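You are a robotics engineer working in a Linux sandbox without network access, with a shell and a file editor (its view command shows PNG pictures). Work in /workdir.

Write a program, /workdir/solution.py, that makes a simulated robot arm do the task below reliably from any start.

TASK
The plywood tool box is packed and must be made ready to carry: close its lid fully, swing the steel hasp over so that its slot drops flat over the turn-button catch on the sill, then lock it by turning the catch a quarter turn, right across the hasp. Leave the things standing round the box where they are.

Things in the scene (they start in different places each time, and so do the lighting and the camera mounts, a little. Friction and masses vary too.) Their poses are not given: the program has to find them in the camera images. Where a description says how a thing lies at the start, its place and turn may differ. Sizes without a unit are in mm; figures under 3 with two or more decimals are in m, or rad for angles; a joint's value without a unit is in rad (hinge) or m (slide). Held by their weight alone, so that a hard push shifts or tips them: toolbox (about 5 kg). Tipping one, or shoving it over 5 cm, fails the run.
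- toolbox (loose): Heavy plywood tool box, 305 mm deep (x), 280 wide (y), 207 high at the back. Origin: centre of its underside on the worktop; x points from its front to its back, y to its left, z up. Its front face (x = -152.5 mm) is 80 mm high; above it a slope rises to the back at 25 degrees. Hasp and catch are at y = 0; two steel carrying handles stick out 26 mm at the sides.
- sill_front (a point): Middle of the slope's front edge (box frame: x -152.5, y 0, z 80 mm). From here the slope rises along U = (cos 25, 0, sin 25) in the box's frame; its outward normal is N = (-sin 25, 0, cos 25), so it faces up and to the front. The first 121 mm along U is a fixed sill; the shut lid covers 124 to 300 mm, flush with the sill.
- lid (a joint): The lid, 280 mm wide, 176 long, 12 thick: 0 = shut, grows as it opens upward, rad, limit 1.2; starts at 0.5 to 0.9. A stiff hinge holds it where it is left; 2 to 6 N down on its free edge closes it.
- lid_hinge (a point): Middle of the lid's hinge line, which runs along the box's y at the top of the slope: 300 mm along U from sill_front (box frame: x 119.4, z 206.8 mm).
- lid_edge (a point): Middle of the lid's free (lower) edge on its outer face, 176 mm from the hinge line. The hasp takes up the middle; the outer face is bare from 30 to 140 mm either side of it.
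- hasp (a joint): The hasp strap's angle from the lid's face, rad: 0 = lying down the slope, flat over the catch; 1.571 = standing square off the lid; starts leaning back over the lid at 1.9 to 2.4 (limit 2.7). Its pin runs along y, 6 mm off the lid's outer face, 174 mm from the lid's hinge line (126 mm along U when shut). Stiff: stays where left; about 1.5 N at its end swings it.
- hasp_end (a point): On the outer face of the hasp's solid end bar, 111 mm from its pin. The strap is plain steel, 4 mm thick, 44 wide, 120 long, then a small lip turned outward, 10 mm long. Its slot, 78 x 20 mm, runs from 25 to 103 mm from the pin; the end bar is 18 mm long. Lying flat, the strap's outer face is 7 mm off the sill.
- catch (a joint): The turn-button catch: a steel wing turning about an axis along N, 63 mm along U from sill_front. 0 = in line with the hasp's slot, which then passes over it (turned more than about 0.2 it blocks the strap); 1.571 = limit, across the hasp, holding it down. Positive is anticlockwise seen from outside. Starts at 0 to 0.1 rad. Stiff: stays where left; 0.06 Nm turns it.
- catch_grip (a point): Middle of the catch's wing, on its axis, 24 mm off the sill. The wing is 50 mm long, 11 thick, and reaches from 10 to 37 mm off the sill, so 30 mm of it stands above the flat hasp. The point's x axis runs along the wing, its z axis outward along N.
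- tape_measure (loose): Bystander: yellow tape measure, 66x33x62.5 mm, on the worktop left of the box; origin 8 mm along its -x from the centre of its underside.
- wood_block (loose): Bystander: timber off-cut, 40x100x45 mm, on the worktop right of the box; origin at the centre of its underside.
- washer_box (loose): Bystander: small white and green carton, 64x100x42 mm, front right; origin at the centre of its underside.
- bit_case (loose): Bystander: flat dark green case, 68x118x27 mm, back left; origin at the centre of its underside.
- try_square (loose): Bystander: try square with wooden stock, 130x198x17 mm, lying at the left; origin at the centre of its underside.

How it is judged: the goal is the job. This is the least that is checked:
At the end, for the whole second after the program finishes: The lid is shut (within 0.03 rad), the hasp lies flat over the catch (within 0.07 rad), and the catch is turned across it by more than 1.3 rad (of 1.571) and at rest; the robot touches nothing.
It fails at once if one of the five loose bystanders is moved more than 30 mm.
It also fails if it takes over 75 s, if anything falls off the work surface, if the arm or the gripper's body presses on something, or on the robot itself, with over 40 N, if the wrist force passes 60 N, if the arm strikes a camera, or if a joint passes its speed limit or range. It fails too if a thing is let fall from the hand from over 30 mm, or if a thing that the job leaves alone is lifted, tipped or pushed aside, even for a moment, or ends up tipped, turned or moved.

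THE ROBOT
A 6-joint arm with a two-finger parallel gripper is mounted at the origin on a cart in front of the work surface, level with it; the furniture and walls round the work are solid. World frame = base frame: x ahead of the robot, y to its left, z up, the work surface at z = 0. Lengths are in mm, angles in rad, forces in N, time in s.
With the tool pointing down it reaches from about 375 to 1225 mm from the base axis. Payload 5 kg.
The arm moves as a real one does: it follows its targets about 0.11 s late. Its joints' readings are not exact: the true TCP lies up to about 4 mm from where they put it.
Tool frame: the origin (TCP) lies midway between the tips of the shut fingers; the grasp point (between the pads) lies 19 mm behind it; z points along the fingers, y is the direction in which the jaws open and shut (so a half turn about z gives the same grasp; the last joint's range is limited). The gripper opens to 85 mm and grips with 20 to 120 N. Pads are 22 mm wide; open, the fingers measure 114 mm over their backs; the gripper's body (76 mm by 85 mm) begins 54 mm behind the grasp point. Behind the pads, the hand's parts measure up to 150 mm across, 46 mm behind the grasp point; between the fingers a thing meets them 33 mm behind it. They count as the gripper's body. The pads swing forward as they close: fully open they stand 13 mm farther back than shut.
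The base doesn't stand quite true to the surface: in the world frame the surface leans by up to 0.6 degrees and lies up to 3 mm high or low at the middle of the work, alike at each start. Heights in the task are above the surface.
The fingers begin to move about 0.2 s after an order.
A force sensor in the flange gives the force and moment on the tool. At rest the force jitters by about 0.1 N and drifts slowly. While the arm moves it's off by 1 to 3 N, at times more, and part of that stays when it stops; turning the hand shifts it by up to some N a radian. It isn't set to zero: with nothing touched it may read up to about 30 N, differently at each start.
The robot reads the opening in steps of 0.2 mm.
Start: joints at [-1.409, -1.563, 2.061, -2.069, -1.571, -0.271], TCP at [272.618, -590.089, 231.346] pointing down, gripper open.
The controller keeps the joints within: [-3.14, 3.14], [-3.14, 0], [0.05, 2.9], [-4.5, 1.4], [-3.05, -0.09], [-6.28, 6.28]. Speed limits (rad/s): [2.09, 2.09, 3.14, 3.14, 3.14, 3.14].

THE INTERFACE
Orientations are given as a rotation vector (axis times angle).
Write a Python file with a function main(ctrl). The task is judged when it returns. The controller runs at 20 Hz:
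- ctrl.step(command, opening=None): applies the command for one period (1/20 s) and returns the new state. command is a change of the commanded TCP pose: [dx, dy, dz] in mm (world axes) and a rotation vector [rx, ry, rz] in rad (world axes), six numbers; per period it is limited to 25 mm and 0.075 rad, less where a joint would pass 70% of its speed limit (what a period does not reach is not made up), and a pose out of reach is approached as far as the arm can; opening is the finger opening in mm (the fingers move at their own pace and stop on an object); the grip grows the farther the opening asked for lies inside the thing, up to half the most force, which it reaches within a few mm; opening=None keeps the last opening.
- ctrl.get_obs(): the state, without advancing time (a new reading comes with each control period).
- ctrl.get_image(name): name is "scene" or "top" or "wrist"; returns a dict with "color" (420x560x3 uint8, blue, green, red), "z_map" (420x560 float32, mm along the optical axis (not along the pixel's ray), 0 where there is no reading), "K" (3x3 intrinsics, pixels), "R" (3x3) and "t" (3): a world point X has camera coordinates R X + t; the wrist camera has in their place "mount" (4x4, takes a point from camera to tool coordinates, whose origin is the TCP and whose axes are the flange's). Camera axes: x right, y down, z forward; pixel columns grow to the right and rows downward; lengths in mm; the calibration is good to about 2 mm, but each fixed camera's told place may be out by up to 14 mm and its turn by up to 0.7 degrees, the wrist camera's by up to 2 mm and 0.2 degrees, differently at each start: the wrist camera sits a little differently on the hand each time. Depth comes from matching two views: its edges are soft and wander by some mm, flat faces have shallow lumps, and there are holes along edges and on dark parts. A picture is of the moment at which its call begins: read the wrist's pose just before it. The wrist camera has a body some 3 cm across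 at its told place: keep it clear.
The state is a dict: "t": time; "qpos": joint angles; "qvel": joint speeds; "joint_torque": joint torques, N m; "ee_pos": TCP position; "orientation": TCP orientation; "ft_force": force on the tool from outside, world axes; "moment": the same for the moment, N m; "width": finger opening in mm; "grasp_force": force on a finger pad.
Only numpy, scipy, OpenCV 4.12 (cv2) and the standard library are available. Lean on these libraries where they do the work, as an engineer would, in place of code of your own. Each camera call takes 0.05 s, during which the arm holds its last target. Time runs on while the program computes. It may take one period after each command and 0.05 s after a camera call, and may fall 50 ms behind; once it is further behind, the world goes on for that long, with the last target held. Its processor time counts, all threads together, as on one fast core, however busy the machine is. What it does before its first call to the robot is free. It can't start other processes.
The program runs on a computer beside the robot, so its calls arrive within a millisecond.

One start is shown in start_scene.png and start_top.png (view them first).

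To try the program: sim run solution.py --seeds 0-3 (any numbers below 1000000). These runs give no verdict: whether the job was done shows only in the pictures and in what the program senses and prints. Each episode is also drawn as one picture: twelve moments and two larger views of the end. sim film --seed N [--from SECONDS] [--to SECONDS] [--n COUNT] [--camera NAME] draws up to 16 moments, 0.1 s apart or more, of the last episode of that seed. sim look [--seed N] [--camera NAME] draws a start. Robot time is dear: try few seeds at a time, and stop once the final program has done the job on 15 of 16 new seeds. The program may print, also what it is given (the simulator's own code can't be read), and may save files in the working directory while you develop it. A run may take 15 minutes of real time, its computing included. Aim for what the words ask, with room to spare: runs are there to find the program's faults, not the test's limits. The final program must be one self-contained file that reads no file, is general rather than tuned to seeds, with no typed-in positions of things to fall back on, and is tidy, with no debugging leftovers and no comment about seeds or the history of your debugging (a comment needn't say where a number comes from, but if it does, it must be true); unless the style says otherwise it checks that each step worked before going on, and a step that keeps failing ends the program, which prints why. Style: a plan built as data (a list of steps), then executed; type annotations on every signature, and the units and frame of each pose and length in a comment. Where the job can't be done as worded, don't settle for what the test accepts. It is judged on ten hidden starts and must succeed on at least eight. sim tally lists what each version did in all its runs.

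View /workdir/start_scene.png

View /workdir/start_top.png

```bash
cd /workdir; ls -la; sim --help; sim run --help; sim look --help; sim film --help; python3 -V; nproc
```

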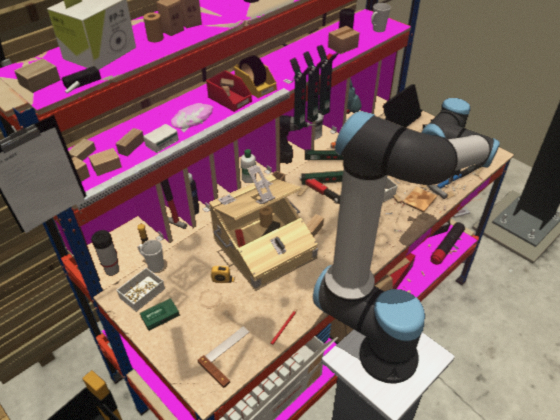

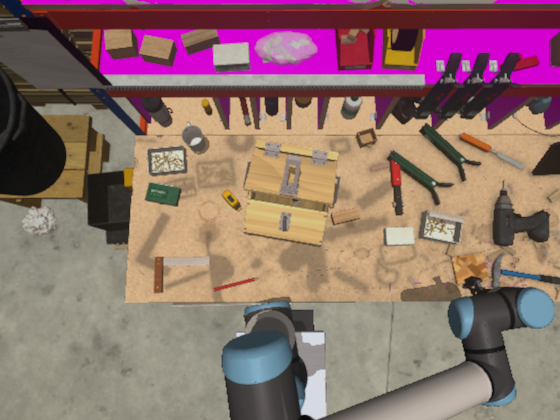

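```text
total 724
drwxr-xr-x  3 agent agent   4096 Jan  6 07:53 .
drwxr-xr-x 23 root  root    4096 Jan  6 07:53 ..
drwxr-xr-x  2 agent agent   4096 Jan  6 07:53 pics
-rw-r--r--  1 agent agent 415450 Jan  1  1970 start_scene.png
-rw-r--r--  1 agent agent 308112 Jan  1  1970 start_top.png
usage: sim [-h] {run,look,film,tally} ...

positional arguments:
  {run,look,film,tally}

options:
  -h, --help            show this help message and exit
usage: sim run [-h] [--seeds SEEDS] [--film] program

positional arguments:
  program

options:
  -h, --help     show this help message and exit
  --seeds SEEDS
  --film
usage: sim look [-h] [--seed SEED] [--camera CAMERA]

options:
  -h, --help       show this help message and exit
  --seed SEED
  --camera CAMERA
usage: sim film [-h] [--seed SEED] [--from START] [--to STOP] [--n N]
                [--camera CAMERA]

options:
  -h, --help       show this help message and exit
  --seed SEED
  --from START
  --to STOP
  --n N
  --camera CAMERA
Python 3.13.15
4
```

```bash
cd /workdir; mkdir -p dev; cat > dev/p0.py <<'E'
import numpy as np, pickle, time
def main(ctrl):
    o=ctrl.get_obs(); print(o)
    d={n:ctrl.get_image(n) for n in ('scene','top','wrist')}
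    d['obs']=o
    for n in ('scene','top','wrist'):
        print(n,{k:v for k,v in d[n].items() if k not in('color','z_map')})
    pickle.dump(d,open('/workdir/dev/s_%d.pkl'%(time.time()*1000),'wb'))
E
sim run dev/p0.py --seeds 0-3; ls dev pics; python3 -c "import matplotlib; print(matplotlib.__version__)"
```

```text
seed 0: ran (1.45 s)
  peaks (forces smoothed over 0.04 s; joint_speed as a share of its limit): {'wrist_N': 0.03, 'joint_speed': 0.0}
  printed:
    {'t': 0.0, 'qpos': array([-1.40900207, -1.56330087,  2.06120366, -2.06879951, -1.57079949,
           -0.27100514]), 'qvel': array([ 0.00199009, -0.00103239, -0.00394225, -0.00118965, -0.00307231,
           -0.00020808]), 'joint_torque': array([ 1.97422833e-01, -4.17548626e+01, -4.14846513e+01, -4.14184487e+00,
            1.70517786e-02,  9.34735033e-03]), 'ee_pos': array([ 272.61627584, -590.08751465,  231.3443569 ]), 'orientation': array([ 2.64654174e+00, -1.69261285e+00,  1.01556995e-04]), 'ft_force': array([  6.55478923,  12.33183172, -20.63881891]), 'moment': array([ 0.38718831, -0.02594104,  0.10807589]), 'grasp_force': 0.0, 'width': 85.47}
    scene {'K': array([[542.40110454,   0.        , 276.95108401],
           [  0.        , 542.40110454, 218.74443968],
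           [  0.        ,   0.        ,   1.        ]]), 'R': array([[-0.70893166, -0.70508025, -0.01666569],
           [-0.50366827,  0.52267773, -0.68784175],
           [ 0.49369442, -0.47923881, -0.72566934]]), 't': array([ 357.50989926,  408.91474569, 1768.15387052])}
    top {'K': array([[407.25754919,   0.        , 283.97009329],
           [  0.        , 407.25754919, 208.09184098],
           [  0.        ,   0.        ,   1.        ]]), 'R': array([[-0.00308747, -0.99999365, -0.0017802 ],
           [-0.98673067,  0.00333551, -0.16233131],
           [ 0.16233621,  0.00125539, -0.9867347 ]]), 't': array([  14.51716146,  592.15483872, 1435.3540058 ])}
    wrist {'K': array([[305.95019446,   0.        , 282.61683696],
           [  0.        , 305.95019446, 211.06327439],
           [  0.        ,   0.        ,   1.        ]]), 'mount': array([[-5.42425201e-04, -9.62184392e-01, -2.72398423e-01,
             6.94339773e+01],
           [ 9.99999796e-01, -4.29943704e-04, -4.72616426e-04,
            -1.32914536e+01],
           [ 3.37628162e-04, -2.72398623e-01,  9.62184429e-01,
            -1.42415286e+02],
           [ 0.00000000e+00,  0.00000000e+00,  0.00000000e+00,
             1.00000000e+00]])}
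seed 1: ran (1.45 s)
  peaks (forces smoothed over 0.04 s; joint_speed as a share of its limit): {'wrist_N': 0.03, 'joint_speed': 0.0}
  printed:
    {'t': 0.0, 'qpos': array([-1.40899965, -1.56329865,  2.06120029, -2.06880192, -1.5707988 ,
           -0.27099874]), 'qvel': array([-0.00060345,  0.00079587, -0.0033891 ,  0.00021517,  0.00414468,
            0.00306436]), 'joint_torque': array([ 2.02344274e-01, -4.17846225e+01, -4.14734189e+01, -4.13847452e+00,
            4.21303488e-02,  2.14035358e-02]), 'ee_pos': array([ 272.6183344 , -590.08949512,  231.34535449]), 'orientation': array([ 2.64653652e+00, -1.69261693e+00,  1.06092439e-04]), 'ft_force': array([  1.76279407, -11.94628676,  -5.32712473]), 'moment': array([0.03181565, 0.00763346, 0.00225485]), 'grasp_force': 0.0, 'width': 85.47}
    scene {'K': array([[542.40110454,   0.        , 276.95108401],
           [  0.        , 542.40110454, 218.74443968],
           [  0.        ,   0.        ,   1.        ]]), 'R': array([[-0.67740117, -0.73560003, -0.00449982],
           [-0.52761427,  0.49011508, -0.69383744],
           [ 0.51259227, -0.46763212, -0.7201176 ]]), 't': array([ 406.97731759,  433.90582816, 1752.9605501 ])}
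    top {'K': array([[407.25754919,   0.        , 283.97009329],
           [  0.        , 407.25754919, 208.09184098],
           [  0.        ,   0.        ,   1.        ]]), 'R': array([[-0.01884969, -0.9998114 , -0.00467386],
           [-0.99014429,  0.01931588, -0.13871257],
           [ 0.13877669,  0.0020131 , -0.99032165]]), 't': array([  16.55443306,  546.00145848, 1439.81186507])}
    wrist {'K': array([[305.95019446,   0.        , 282.61683696],
           [  0.        , 305.95019446, 211.06327439],
           [  0.        ,   0.        ,   1.        ]]), 'mount': array([[-5.42425201e-04, -9.62184392e-01, -2.72398423e-01,
             6.94340375e+01],
           [ 9.99999796e-01, -4.29943704e-04, -4.72616426e-04,
            -1.32918147e+01],
           [ 3.37628162e-04, -2.72398623e-01,  9.62184429e-01,
            -1.42416160e+02],
           [ 0.00000000e+00,  0.00000000e+00,  0.00000000e+00,
             1.00000000e+00]])}
seed 2: ran (1.45 s)
  peaks (forces smoothed over 0.04 s; joint_speed as a share of its limit): {'wrist_N': 0.03, 'joint_speed': 0.0}
  printed:
    {'t': 0.0, 'qpos': array([-1.4089964 , -1.56329857,  2.06120184, -2.06879974, -1.57080143,
           -0.2709968 ]), 'qvel': array([-0.00107114, -0.00154573,  0.00219853,  0.00172443,  0.00232741,
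           -0.00296582]), 'joint_torque': array([ 1.97504362e-01, -4.18046275e+01, -4.14855382e+01, -4.14229729e+00,
            1.91110656e-02, -1.60783782e-02]), 'ee_pos': array([ 272.61926004, -590.08724682,  231.34407384]), 'orientation': array([ 2.64653855e+00, -1.69261578e+00,  9.90107012e-05]), 'ft_force': array([ -0.49246701,  -4.39607182, -17.76223846]), 'moment': array([ 0.12560281, -0.26025004,  0.06176112]), 'grasp_force': 0.0, 'width': 85.47}
    scene {'K': array([[542.40110454,   0.        , 276.95108401],
           [  0.        , 542.40110454, 218.74443968],
           [  0.        ,   0.        ,   1.        ]]), 'R': array([[-0.68180135, -0.73153694, -0.0007846 ],
           [-0.52936442,  0.49411378, -0.68965563],
           [ 0.50489625, -0.4697928 , -0.72413707]]), 't': array([ 366.79389093,  420.09127044, 1769.0853502 ])}
    top {'K': array([[407.25754919,   0.        , 283.97009329],
           [  0.        , 407.25754919, 208.09184098],
           [  0.        ,   0.        ,   1.        ]]), 'R': array([[-0.03041026, -0.99945217, -0.01306035],
           [-0.98634326,  0.03212232, -0.1615399 ],
           [ 0.16187093,  0.00796952, -0.98677976]]), 't': array([  21.91687254,  579.12600634, 1465.04659015])}
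    wrist {'K': array([[305.95019446,   0.        , 282.61683696],
           [  0.        , 305.95019446, 211.06327439],
           [  0.        ,   0.        ,   1.        ]]), 'mount': array([[-5.42425201e-04, -9.62184392e-01, -2.72398423e-01,
             6.94328680e+01],
           [ 9.99999796e-01, -4.29943704e-04, -4.72616426e-04,
            -1.32926339e+01],
           [ 3.37628162e-04, -2.72398623e-01,  9.62184429e-01,
            -1.42417003e+02],
           [ 0.00000000e+00,  0.00000000e+00,  0.00000000e+00,
             1.00000000e+00]])}
seed 3: ran (1.45 s)
  peaks (forces smoothed over 0.04 s; joint_speed as a share of its limit): {'wrist_N': 0.03, 'joint_speed': 0.0}
  printed:
    {'t': 0.0, 'qpos': array([-1.40899874, -1.563299  ,  2.06119943, -2.06880001, -1.57079555,
           -0.27100001]), 'qvel': array([-0.00168879,  0.00200862,  0.000224  ,  0.002471  , -0.00068602,
           -0.00208508]), 'joint_torque': array([ 1.78509600e-01, -4.18382378e+01, -4.14906510e+01, -4.11683600e+00,
            2.98204810e-02, -2.98513025e-03]), 'ee_pos': array([ 272.61978854, -590.08900956,  231.34588098]), 'orientation': array([ 2.64654064e+00, -1.69261549e+00,  1.09171382e-04]), 'ft_force': array([5.8784561 , 0.11359919, 0.81702562]), 'moment': array([-0.00961065, -0.07608052,  0.05075499]), 'grasp_force': 0.0, 'width': 85.47}
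    scene {'K': array([[542.40110454,   0.        , 276.95108401],
           [  0.        , 542.40110454, 218.74443968],
           [  0.        ,   0.        ,   1.        ]]), 'R': array([[-0.66513928, -0.74643173,  0.02072216],
           [-0.54536873,  0.46664358, -0.69628781],
           [ 0.51006145, -0.47442959, -0.7174635 ]]), 't': array([ 371.36577864,  451.97539962, 1768.50802628])}
    top {'K': array([[407.25754919,   0.        , 283.97009329],
           [  0.        , 407.25754919, 208.09184098],
           [  0.        ,   0.        ,   1.        ]]), 'R': array([[-0.01206818, -0.99992097, -0.00352182],
           [-0.98925753,  0.01245248, -0.14565187],
           [ 0.14568421,  0.00172623, -0.98932964]]), 't': array([1.33162459e+00, 5.68578042e+02, 1.46543893e+03])}
    wrist {'K': array([[305.95019446,   0.        , 282.61683696],
           [  0.        , 305.95019446, 211.06327439],
           [  0.        ,   0.        ,   1.        ]]), 'mount': array([[-5.42425201e-04, -9.62184392e-01, -2.72398423e-01,
             6.94336817e+01],
           [ 9.99999796e-01, -4.29943704e-04, -4.72616426e-04,
            -1.32918192e+01],
           [ 3.37628162e-04, -2.72398623e-01,  9.62184429e-01,
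            -1.42415857e+02],
           [ 0.00000000e+00,  0.00000000e+00,  0.00000000e+00,
             1.00000000e+00]])}
4 run
dev:
p0.py
s_1799222061068.pkl
s_1799222061093.pkl
s_1799222061101.pkl
s_1799222061342.pkl

pics:
Traceback (most recent call last):
  File "<string>", line 1, in <module>
    import matplotlib; print(matplotlib.__version__)
    ^^^^^^^^^^^^^^^^^
ModuleNotFoundError: No module named 'matplotlib'
```

```bash
cd /workdir; cat > dev/v0.py <<'E'
import numpy as np, pickle, glob, cv2
rows=[];hs=[]
def cloud(im):
    z=im['z_map'];K=im['K'];v,u=np.mgrid[:420,:560]
    P=np.stack([(u-K[0,2])/K[0,0]*z,(v-K[1,2])/K[1,1]*z,z],-1)
    return (P-im['t'])@im['R']
for f in sorted(glob.glob('dev/s_*.pkl')):
    d=pickle.load(open(f,'rb'))
    im=d['top'];W=cloud(im)
    print(-im['R'].T@im['t'], -d['scene']['R'].T@d['scene']['t'])
    h=cv2.applyColorMap(np.clip(W[...,2]/400*255,0,255).astype(np.uint8),cv2.COLORMAP_TURBO);h[im['z_map']==0]=0
    c=lambda a:cv2.resize(a[90:290,190:390],None,fx=2.4,fy=2.4,interpolation=cv2.INTER_CUBIC)
    rows.append(np.vstack([c(im['color']),c(h),cv2.resize(d['scene']['color'][130:310,180:360],(480,480))]))
cv2.imwrite('dev/a.png',np.hstack(rows))
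# side profile
S=np.zeros((1000,1400,3),np.uint8)
for n,col in(('top',(0,255,0)),('scene',(0,0,255))):
    W=cloud(d[n])[d[n]['z_map']>0];W=W[abs(W[:,1])<200]
    W=W[(W[:,0]>0)&(W[:,0]<1399)&(W[:,2]>-50)&(W[:,2]<949)]
    S[(949-W[:,2]).astype(int),W[:,0].astype(int)]=col
cv2.imwrite('dev/b.png',np.hstack([S,cv2.copyMakeBorder(d['wrist']['color'],0,580,0,0,0)]))
E
python3 dev/v0.py
```

View /workdir/dev/a.png

View /workdir/dev/b.png

```text
[ 334.73507522   -8.37371733 1539.5165157 ] [-420.74262256  891.85395146 1571.06638467]
[ 348.99486681   -8.27837997 1532.62131173] [-408.54455989  905.3203281  1575.84941809]
[ 341.11994311    3.10632235 1501.69150756] [-393.93221131  906.44939639 1565.22918438]
[ 351.33222944   10.74000603 1512.46472349] [-413.52022219  885.71049533 1570.32183054]
```

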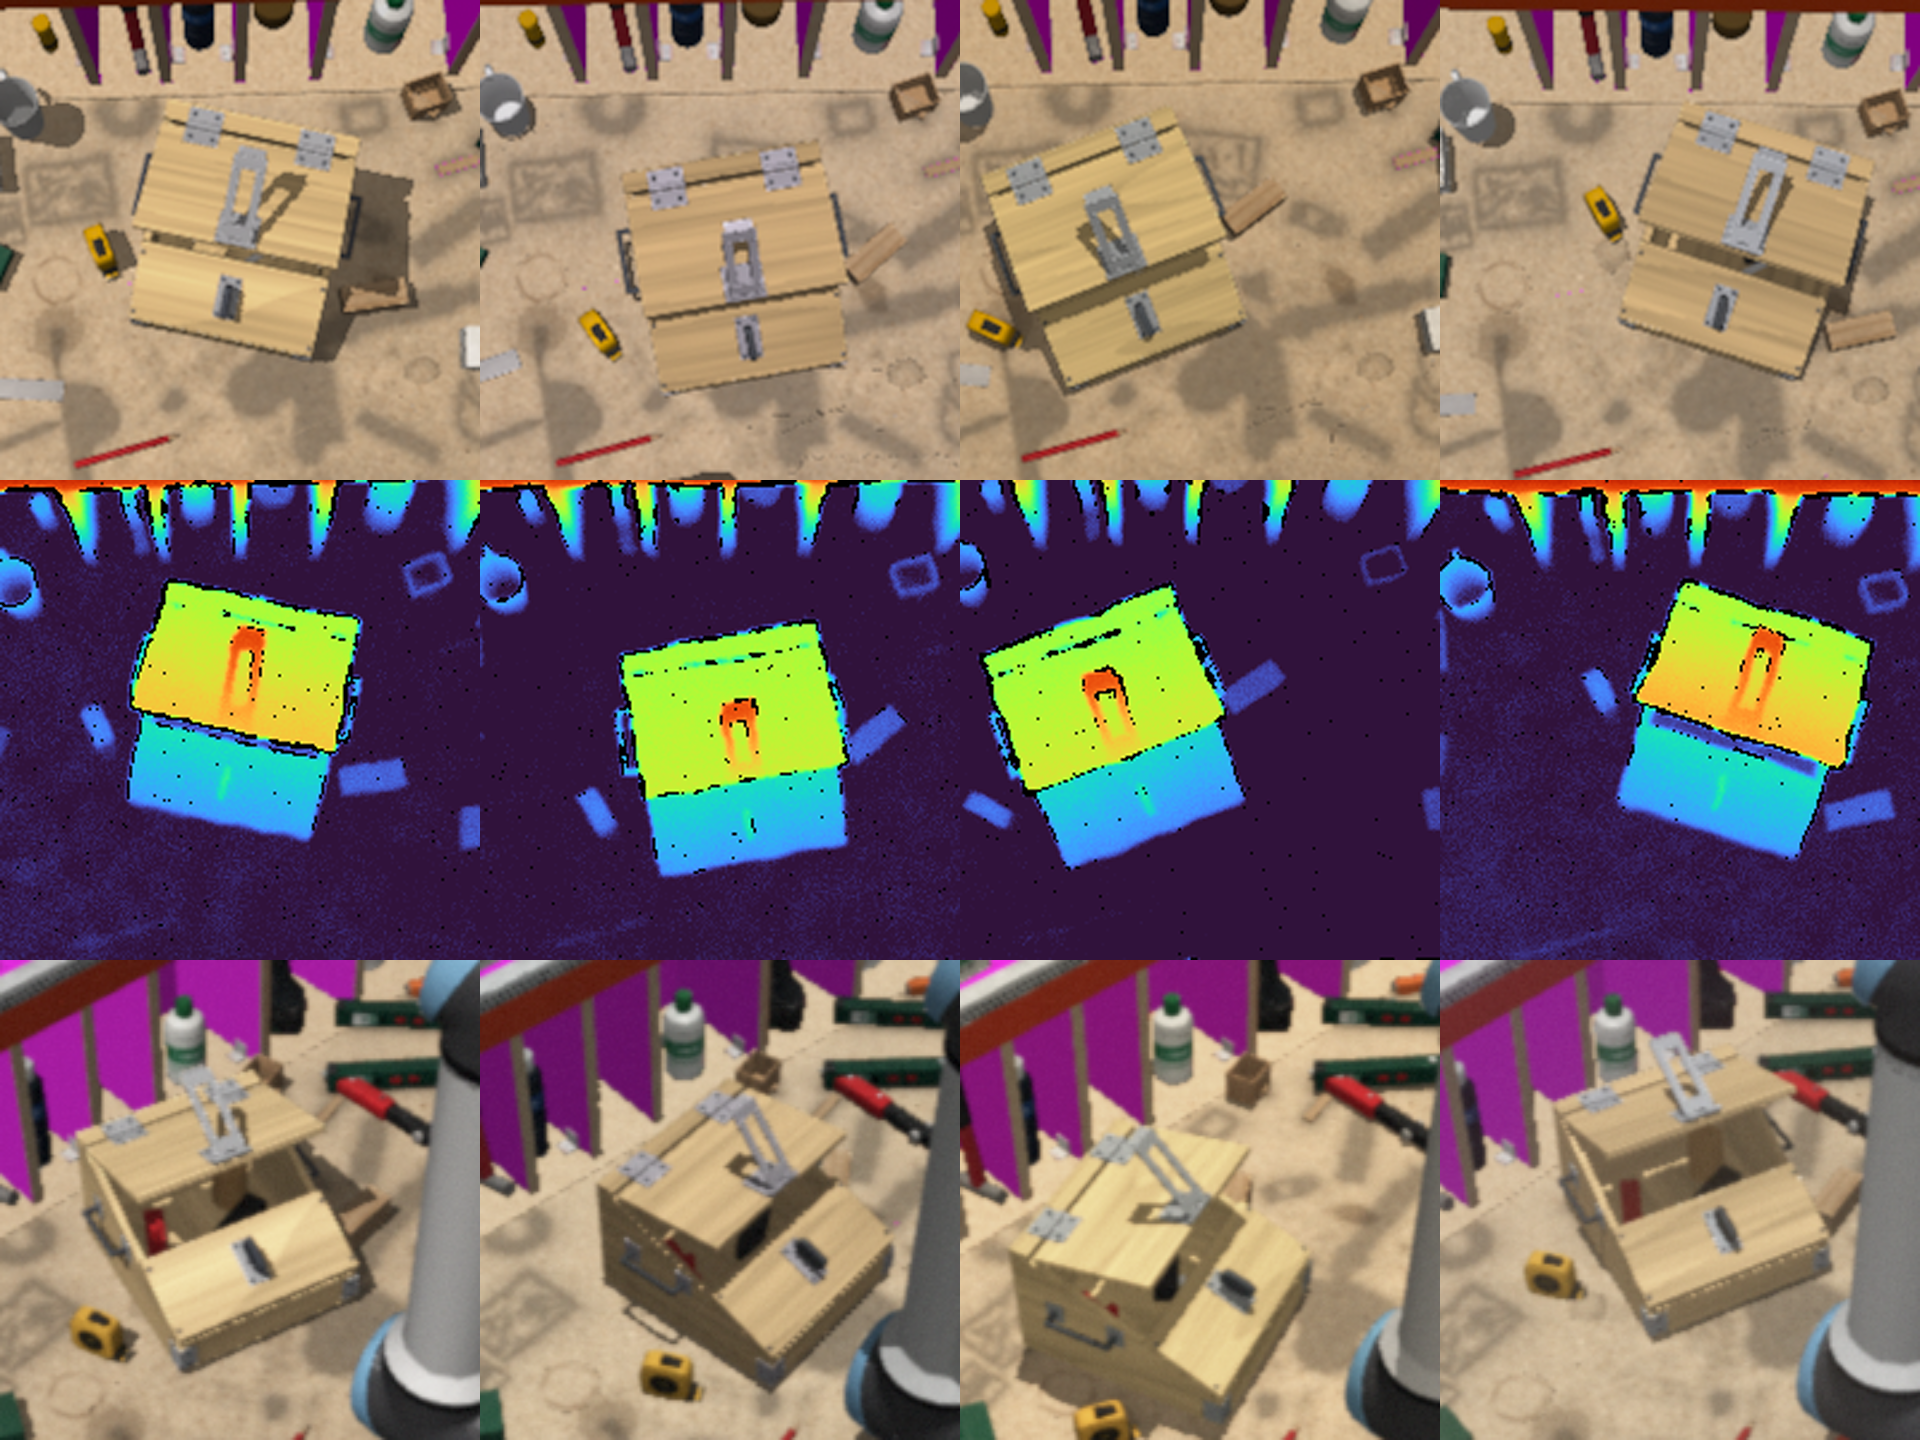

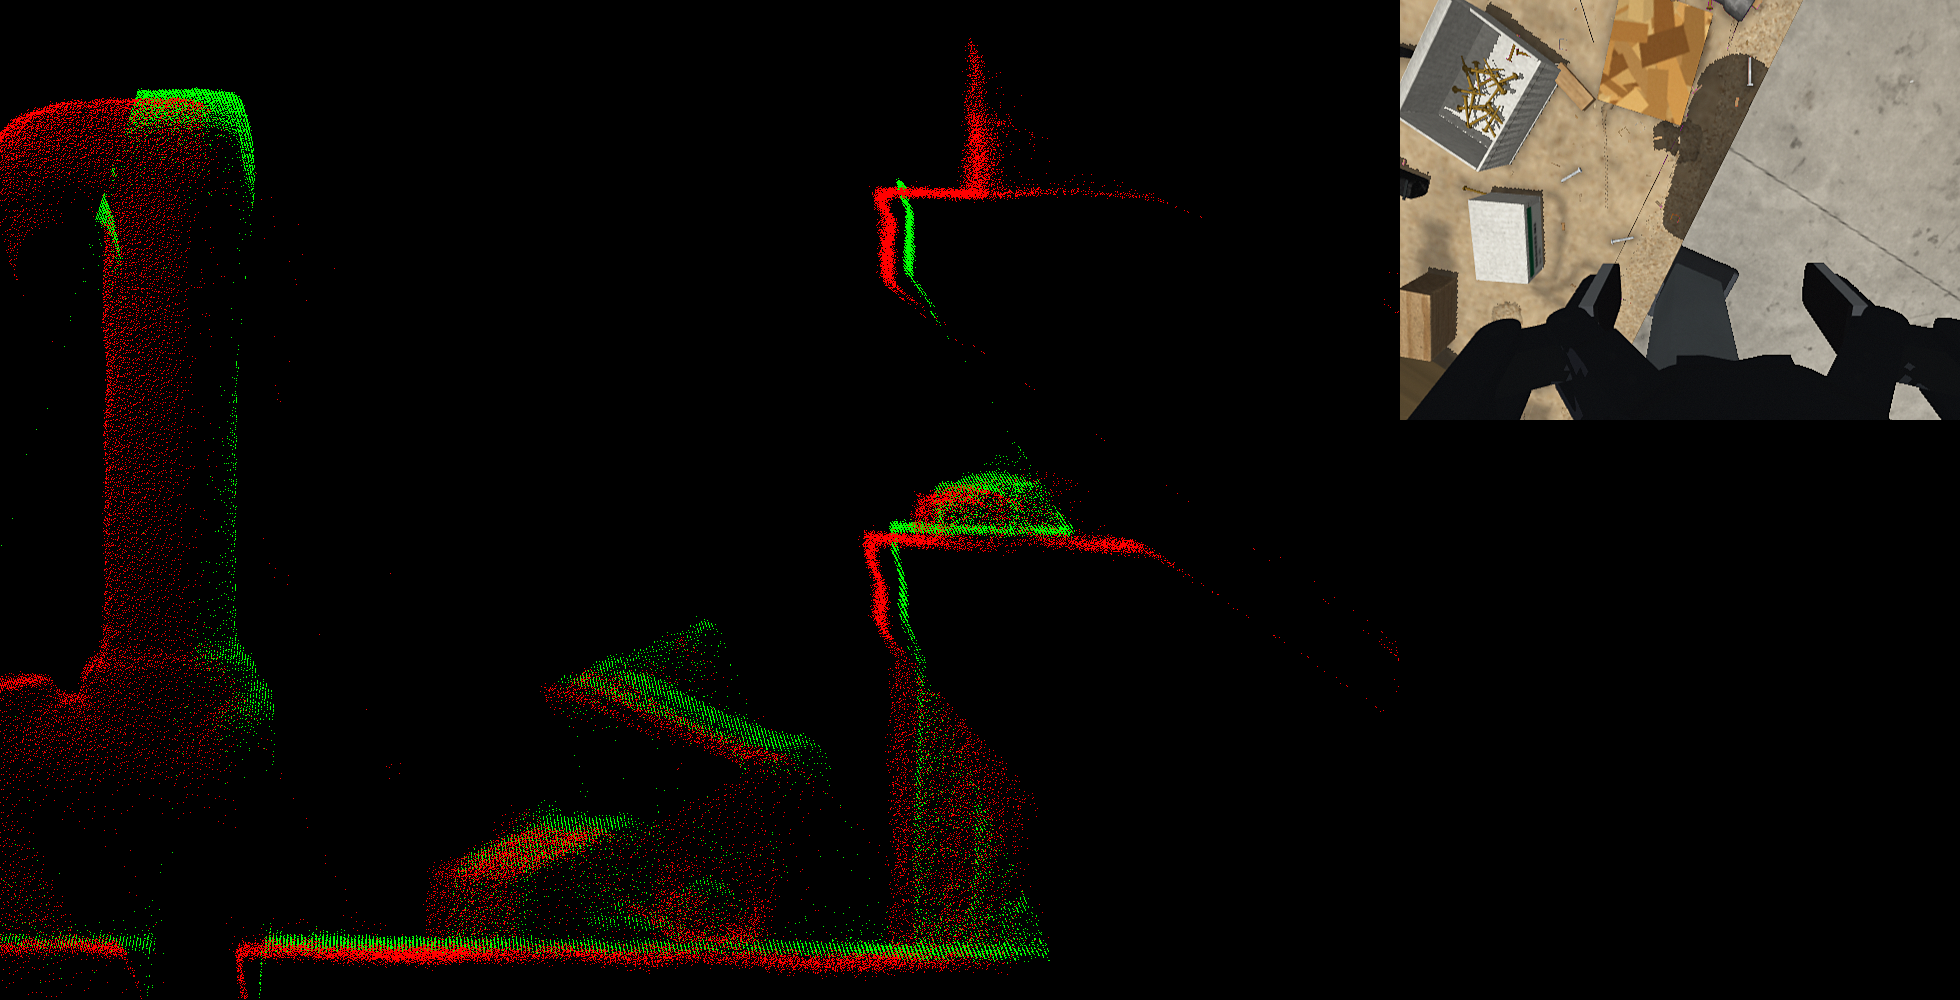

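```bash
cd /workdir; cat > dev/kin.py <<'E'
import numpy as np
from scipy.spatial.transform import Rotation as Ro
from scipy.optimize import least_squares
def fk(q,P=(180.7,-612.7,-571.55,174.15,119.85,116.55),L=0,all=False):
    d=[P[0],0,0,P[3],P[4],P[5]+L];a=[0,P[1],P[2],0,0,0];al=[np.pi/2,0,0,np.pi/2,-np.pi/2,0]
    T=np.diag([-1.,-1,1,1]);o=[]
    for i in range(6):
        c,s,ca,sa=np.cos(q[i]),np.sin(q[i]),np.cos(al[i]),np.sin(al[i])
        T=T@np.array([[c,-s*ca,s*sa,a[i]*c],[s,c*ca,-c*sa,a[i]*s],[0,sa,ca,d[i]],[0,0,0,1]]);o.append(T)
    return o if all else T
if __name__=='__main__':
    q=[-1.409,-1.5633,2.0612,-2.0688,-1.5708,-0.271]
    print(fk(q).round(3)); print(Ro.from_rotvec([2.64654,-1.69261,0]).as_matrix().round(3))
E
python3 dev/kin.py
cat > dev/c0.py <<'E'
import numpy as np, pickle, glob, cv2
from scipy import ndimage
def cloud(im):
    z=im['z_map'];K=im['K'];v,u=np.mgrid[:420,:560]
    P=np.stack([(u-K[0,2])/K[0,0]*z,(v-K[1,2])/K[1,1]*z,z],-1)
    return (P-im['t'])@im['R']
for f in sorted(glob.glob('dev/s_*.pkl')):
    d=pickle.load(open(f,'rb'));im=d['top'];W=cloud(im);ok=im['z_map']>0
    m=ok&(abs(W[...,2])<25)&(W[...,0]>300)&(W[...,0]<850)&(abs(W[...,1])<500)
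    P=W[m]
    for i in range(3):
        A=np.c_[P[:,:2],np.ones(len(P))];c=np.linalg.lstsq(A,P[:,2],rcond=None)[0];r=P[:,2]-A@c;P=P[abs(r)<2.5*r.std()]
    h=W[...,2]-W[...,:2]@c[:2]-c[2]
    m=ok&(h>78)&(h<135)&(W[...,0]>300)&(W[...,0]<850)&(abs(W[...,1])<450)
    m=ndimage.binary_opening(m,np.ones((3,3)));l,n=ndimage.label(m);k=np.bincount(l[m]).argsort()[::-1][:3]
    P=np.c_[W[l==k[0]][:,:2],h[l==k[0]]]
    for i in range(4):
        A=np.c_[P[:,:2],np.ones(len(P))];c2=np.linalg.lstsq(A,P[:,2],rcond=None)[0];r2=P[:,2]-A@c2;P=P[abs(r2)<2.5*r2.std()]
    print(c,r.std(),np.bincount(l[m])[k],np.degrees(np.arctan(np.hypot(*c2[:2]))),np.arctan2(c2[1],c2[0]),r2.std(),P.mean(0),cv2.minAreaRect(P[:,:2].astype('f4')))
E
python3 dev/c0.py
```

```text
[[-9.08000e-01 -4.19000e-01  0.00000e+00  2.72817e+02]
 [-4.19000e-01  9.08000e-01 -0.00000e+00 -5.90374e+02]
 [ 0.00000e+00 -0.00000e+00 -1.00000e+00  4.03883e+02]
 [ 0.00000e+00  0.00000e+00  0.00000e+00  1.00000e+00]]
[[ 0.419 -0.908 -0.   ]
 [-0.908 -0.419 -0.   ]
 [ 0.     0.    -1.   ]]
[-0.00423324  0.00905029  3.84005972] 3.9922323446209433 [2455    0] 24.319400324025896 -0.2546926370866616 3.53443364954575 [547.43396424   4.37675377 106.16623548] ((551.45849609375, 5.0840301513671875), (277.59759521484375, 119.32325744628906), 75.58686828613281)
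[-1.09775215e-02 -4.24116715e-03  4.69912971e+00] 4.0225974654123995 [2282    0] 24.428470584568156 0.17313750533143274 3.238389358516859 [475.61248973 -64.54352489 105.53064406] ((474.0129699707031, -64.64056396484375), (103.91561889648438, 277.13763427734375), 9.14967155456543)
[-0.01094553  0.01362352 -3.94556606] 4.10740361646782 [2475    9    0] 24.743294879967856 0.34770193312278 3.1481943016357428 [494.36689697  71.75985765 106.22747526] ((492.68023681640625, 71.29002380371094), (110.17273712158203, 274.50836181640625), 20.114608764648438)
[-9.25353935e-03  5.06349522e-03  8.12240114e+00] 3.7845794766097103 [2551   16    0] 24.289882054494267 -0.3400999865971585 3.4055150006931507 [546.71081281 -65.38482918 106.25601744] ((547.0466918945312, -64.94842529296875), (273.6282043457031, 112.32896423339844), 71.26136016845703)
```

```bash
cd /workdir; cat > dev/ik.py <<'E'
from kin import *
Rt=np.array([[0,1,0],[-1,0,0],[0,0,1.]])
q0=np.array([-1.409,-1.5633,2.0612,-2.0688,-1.5708,-0.271])
Rt=fk(q0)[:3,:3].T@Ro.from_rotvec([2.64654,-1.69261,0]).as_matrix()
def ik(p,R):
    f=lambda q:(lambda T:np.r_[(T[:3,3]-p)/300,Ro.from_matrix(T[:3,:3]@Rt@R.T).as_rotvec()])(fk(q,L=172.5))
    r=least_squares(f,[-.3,-1.8,2.3,-2.07,-1.57,-.3]);return r.x,r.cost
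for x in(440,475,550):
  for yaw in(-.4,0,.4):
    for nm,off,t in(('catch',(0,0,120),25),('look',(-70,0,310),25),('look2',(0,0,310),15),('haspend',(-35,0,100),25)):
        R=Ro.from_euler('z',yaw).as_matrix()@Ro.from_euler('y',-t,degrees=True).as_matrix()@np.diag([1,-1,-1.])
        p=np.array([x,0,0])+Ro.from_euler('z',yaw).apply(off)
        q,c=ik(p,R);o=fk(q,all=True)
        print(x,yaw,nm,q.round(2),'%.0e'%c,o[2][:3,3].round(),o[3][:3,3].round(),o[4][:3,3].round())
E
cd dev; python3 ik.py
```

```text
440 -0.4 catch [-0.41 -1.92  2.76 -2.85 -1.57 -0.01] 2e-19 [158. -69. 331.] [228.  91. 331.] [327.  48. 382.]
440 -0.4 look [-0.41 -2.44  2.54 -2.11 -1.57 -0.01] 9e-31 [ 94. -41. 521.] [164. 118. 521.] [263.  75. 572.]
440 -0.4 look2 [-0.41 -2.17  2.4  -2.06 -1.57 -0.01] 8e-26 [196. -85. 558.] [265.  75. 558.] [371.  29. 589.]
440 -0.4 haspend [-0.41 -1.96  2.83 -2.88 -1.57 -0.01] 6e-19 [126. -55. 311.] [196. 105. 311.] [295.  61. 362.]
440 0 catch [-0.58 -2.    2.77 -2.72 -1.34 -0.54] 1e-17 [129. -85. 338.] [224.  61. 338.] [318.  -0. 382.]
440 0 look [-0.78 -2.55  2.53 -1.87 -1.27 -0.73] 2e-22 [ 45. -44. 534.] [167.  80. 534.] [248.  -0. 572.]
440 0 look2 [-0.5  -2.19  2.4  -2.01 -1.45 -0.48] 8e-22 [180. -97. 562.] [263.  56. 562.] [365.  -0. 589.]
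440 0 haspend [-0.66 -2.1   2.85 -2.67 -1.31 -0.62] 1e-30 [ 87. -68. 321.] [194.  69. 321.] [283.  -0. 362.]
440 0.4 catch [-0.7  -2.02  2.74 -2.5  -1.18 -1.06] 6e-29 [ 126. -106.  357.] [238.  28. 357.] [327. -48. 382.]
440 0.4 look [-0.97 -2.47  2.47 -1.67 -1.14 -1.35] 9e-22 [ 52. -75. 561.] [195.  23. 561.] [263. -75. 572.]
440 0.4 look2 [-0.57 -2.18  2.38 -1.92 -1.36 -0.95] 3e-19 [ 178. -113.  571.] [271.  34. 571.] [371. -29. 589.]
440 0.4 haspend [-0.82 -2.11  2.8  -2.42 -1.16 -1.19] 4e-23 [ 87. -93. 343.] [215.  25. 343.] [295. -61. 362.]
475 -0.4 catch [-0.37 -1.81  2.7  -2.9  -1.59  0.03] 3e-31 [199. -76. 331.] [261.  86. 331.] [362.  48. 382.]
475 -0.4 look [-0.36 -2.32  2.51 -2.2  -1.59  0.04] 1e-20 [135. -50. 521.] [196. 113. 521.] [298.  75. 572.]
475 -0.4 look2 [-0.37 -2.08  2.36 -2.11 -1.58  0.03] 1e-28 [235. -91. 558.] [298.  71. 558.] [406.  29. 589.]
475 -0.4 haspend [-0.36 -1.83  2.77 -2.95 -1.59  0.03] 7e-31 [167. -63. 311.] [229. 100. 311.] [330.  61. 362.]
475 0 catch [-0.52 -1.87  2.72 -2.8  -1.36 -0.48] 2e-18 [170. -97. 337.] [256.  55. 337.] [353.  -0. 382.]
475 0 look [-0.66 -2.42  2.52 -2.02 -1.31 -0.62] 5e-30 [ 87. -68. 531.] [194.  69. 531.] [283.  -0. 572.]
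475 0 look2 [-0.45 -2.1   2.36 -2.07 -1.46 -0.44] 2e-25 [ 219. -106.  561.] [295.  51. 561.] [400.  -0. 589.]
475 0 haspend [-0.58 -1.93  2.8  -2.81 -1.34 -0.54] 9e-31 [129. -85. 318.] [224.  61. 318.] [318.  -0. 362.]
475 0.4 catch [-0.63 -1.9   2.69 -2.6  -1.2  -0.98] 9e-31 [ 166. -120.  354.] [268.  21. 354.] [362. -48. 382.]
475 0.4 look [-0.85 -2.36  2.46 -1.82 -1.16 -1.22] 1e-27 [  89. -101.  554.] [220.  14. 554.] [298. -75. 572.]
475 0.4 look2 [-0.51 -2.09  2.34 -1.99 -1.36 -0.9 ] 2e-21 [ 217. -123.  570.] [303.  29. 570.] [406. -29. 589.]
475 0.4 haspend [-0.73 -1.95  2.75 -2.57 -1.18 -1.09] 1e-26 [ 127. -113.  338.] [243.  17. 338.] [330. -61. 362.]
550 -0.4 catch [-0.3  -1.64  2.58 -2.94 -1.61  0.09] 8e-31 [282. -87. 332.] [334.  80. 332.] [437.  48. 382.]
550 -0.4 look [-0.28 -2.1   2.44 -2.34 -1.62  0.11] 2e-21 [221. -63. 522.] [268. 105. 522.] [373.  75. 572.]
550 -0.4 look2 [-0.31 -1.91  2.27 -2.19 -1.59  0.09] 5e-25 [ 318. -102.  558.] [371.  64. 558.] [481.  29. 589.]
550 -0.4 haspend [-0.29 -1.65  2.65 -3.   -1.62  0.1 ] 4e-29 [251. -75. 312.] [301.  92. 312.] [405.  61. 362.]
550 0 catch [-0.42 -1.68  2.6  -2.89 -1.4  -0.38] 2e-19 [ 256. -114.  335.] [327.  45. 335.] [428.  -0. 382.]
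550 0 look [-0.51 -2.17  2.46 -2.24 -1.36 -0.47] 2e-22 [176. -98. 527.] [261.  54. 527.] [358.  -0. 572.]
550 0 look2 [-0.38 -1.92  2.27 -2.16 -1.48 -0.36] 1e-30 [ 303. -119.  560.] [367.  43. 560.] [475.  -0. 589.]
550 0 haspend [-0.46 -1.7   2.67 -2.94 -1.38 -0.42] 2e-18 [ 217. -107.  316.] [294.  49. 316.] [393.  -0. 362.]
550 0.4 catch [-0.52 -1.7   2.57 -2.72 -1.23 -0.87] 1e-18 [ 251. -142.  349.] [337.   9. 349.] [437. -48. 382.]
550 0.4 look [-0.67 -2.14  2.41 -2.06 -1.19 -1.03] 1e-31 [ 173. -138.  546.] [282.  -2. 546.] [373. -75. 572.]
550 0.4 look2 [-0.43 -1.92  2.25 -2.09 -1.38 -0.81] 9e-25 [ 301. -138.  568.] [374.  20. 568.] [481. -29. 589.]
550 0.4 haspend [-0.59 -1.72  2.64 -2.74 -1.21 -0.94] 2e-31 [ 212. -142.  332.] [309.   3. 332.] [405. -61. 362.]
```

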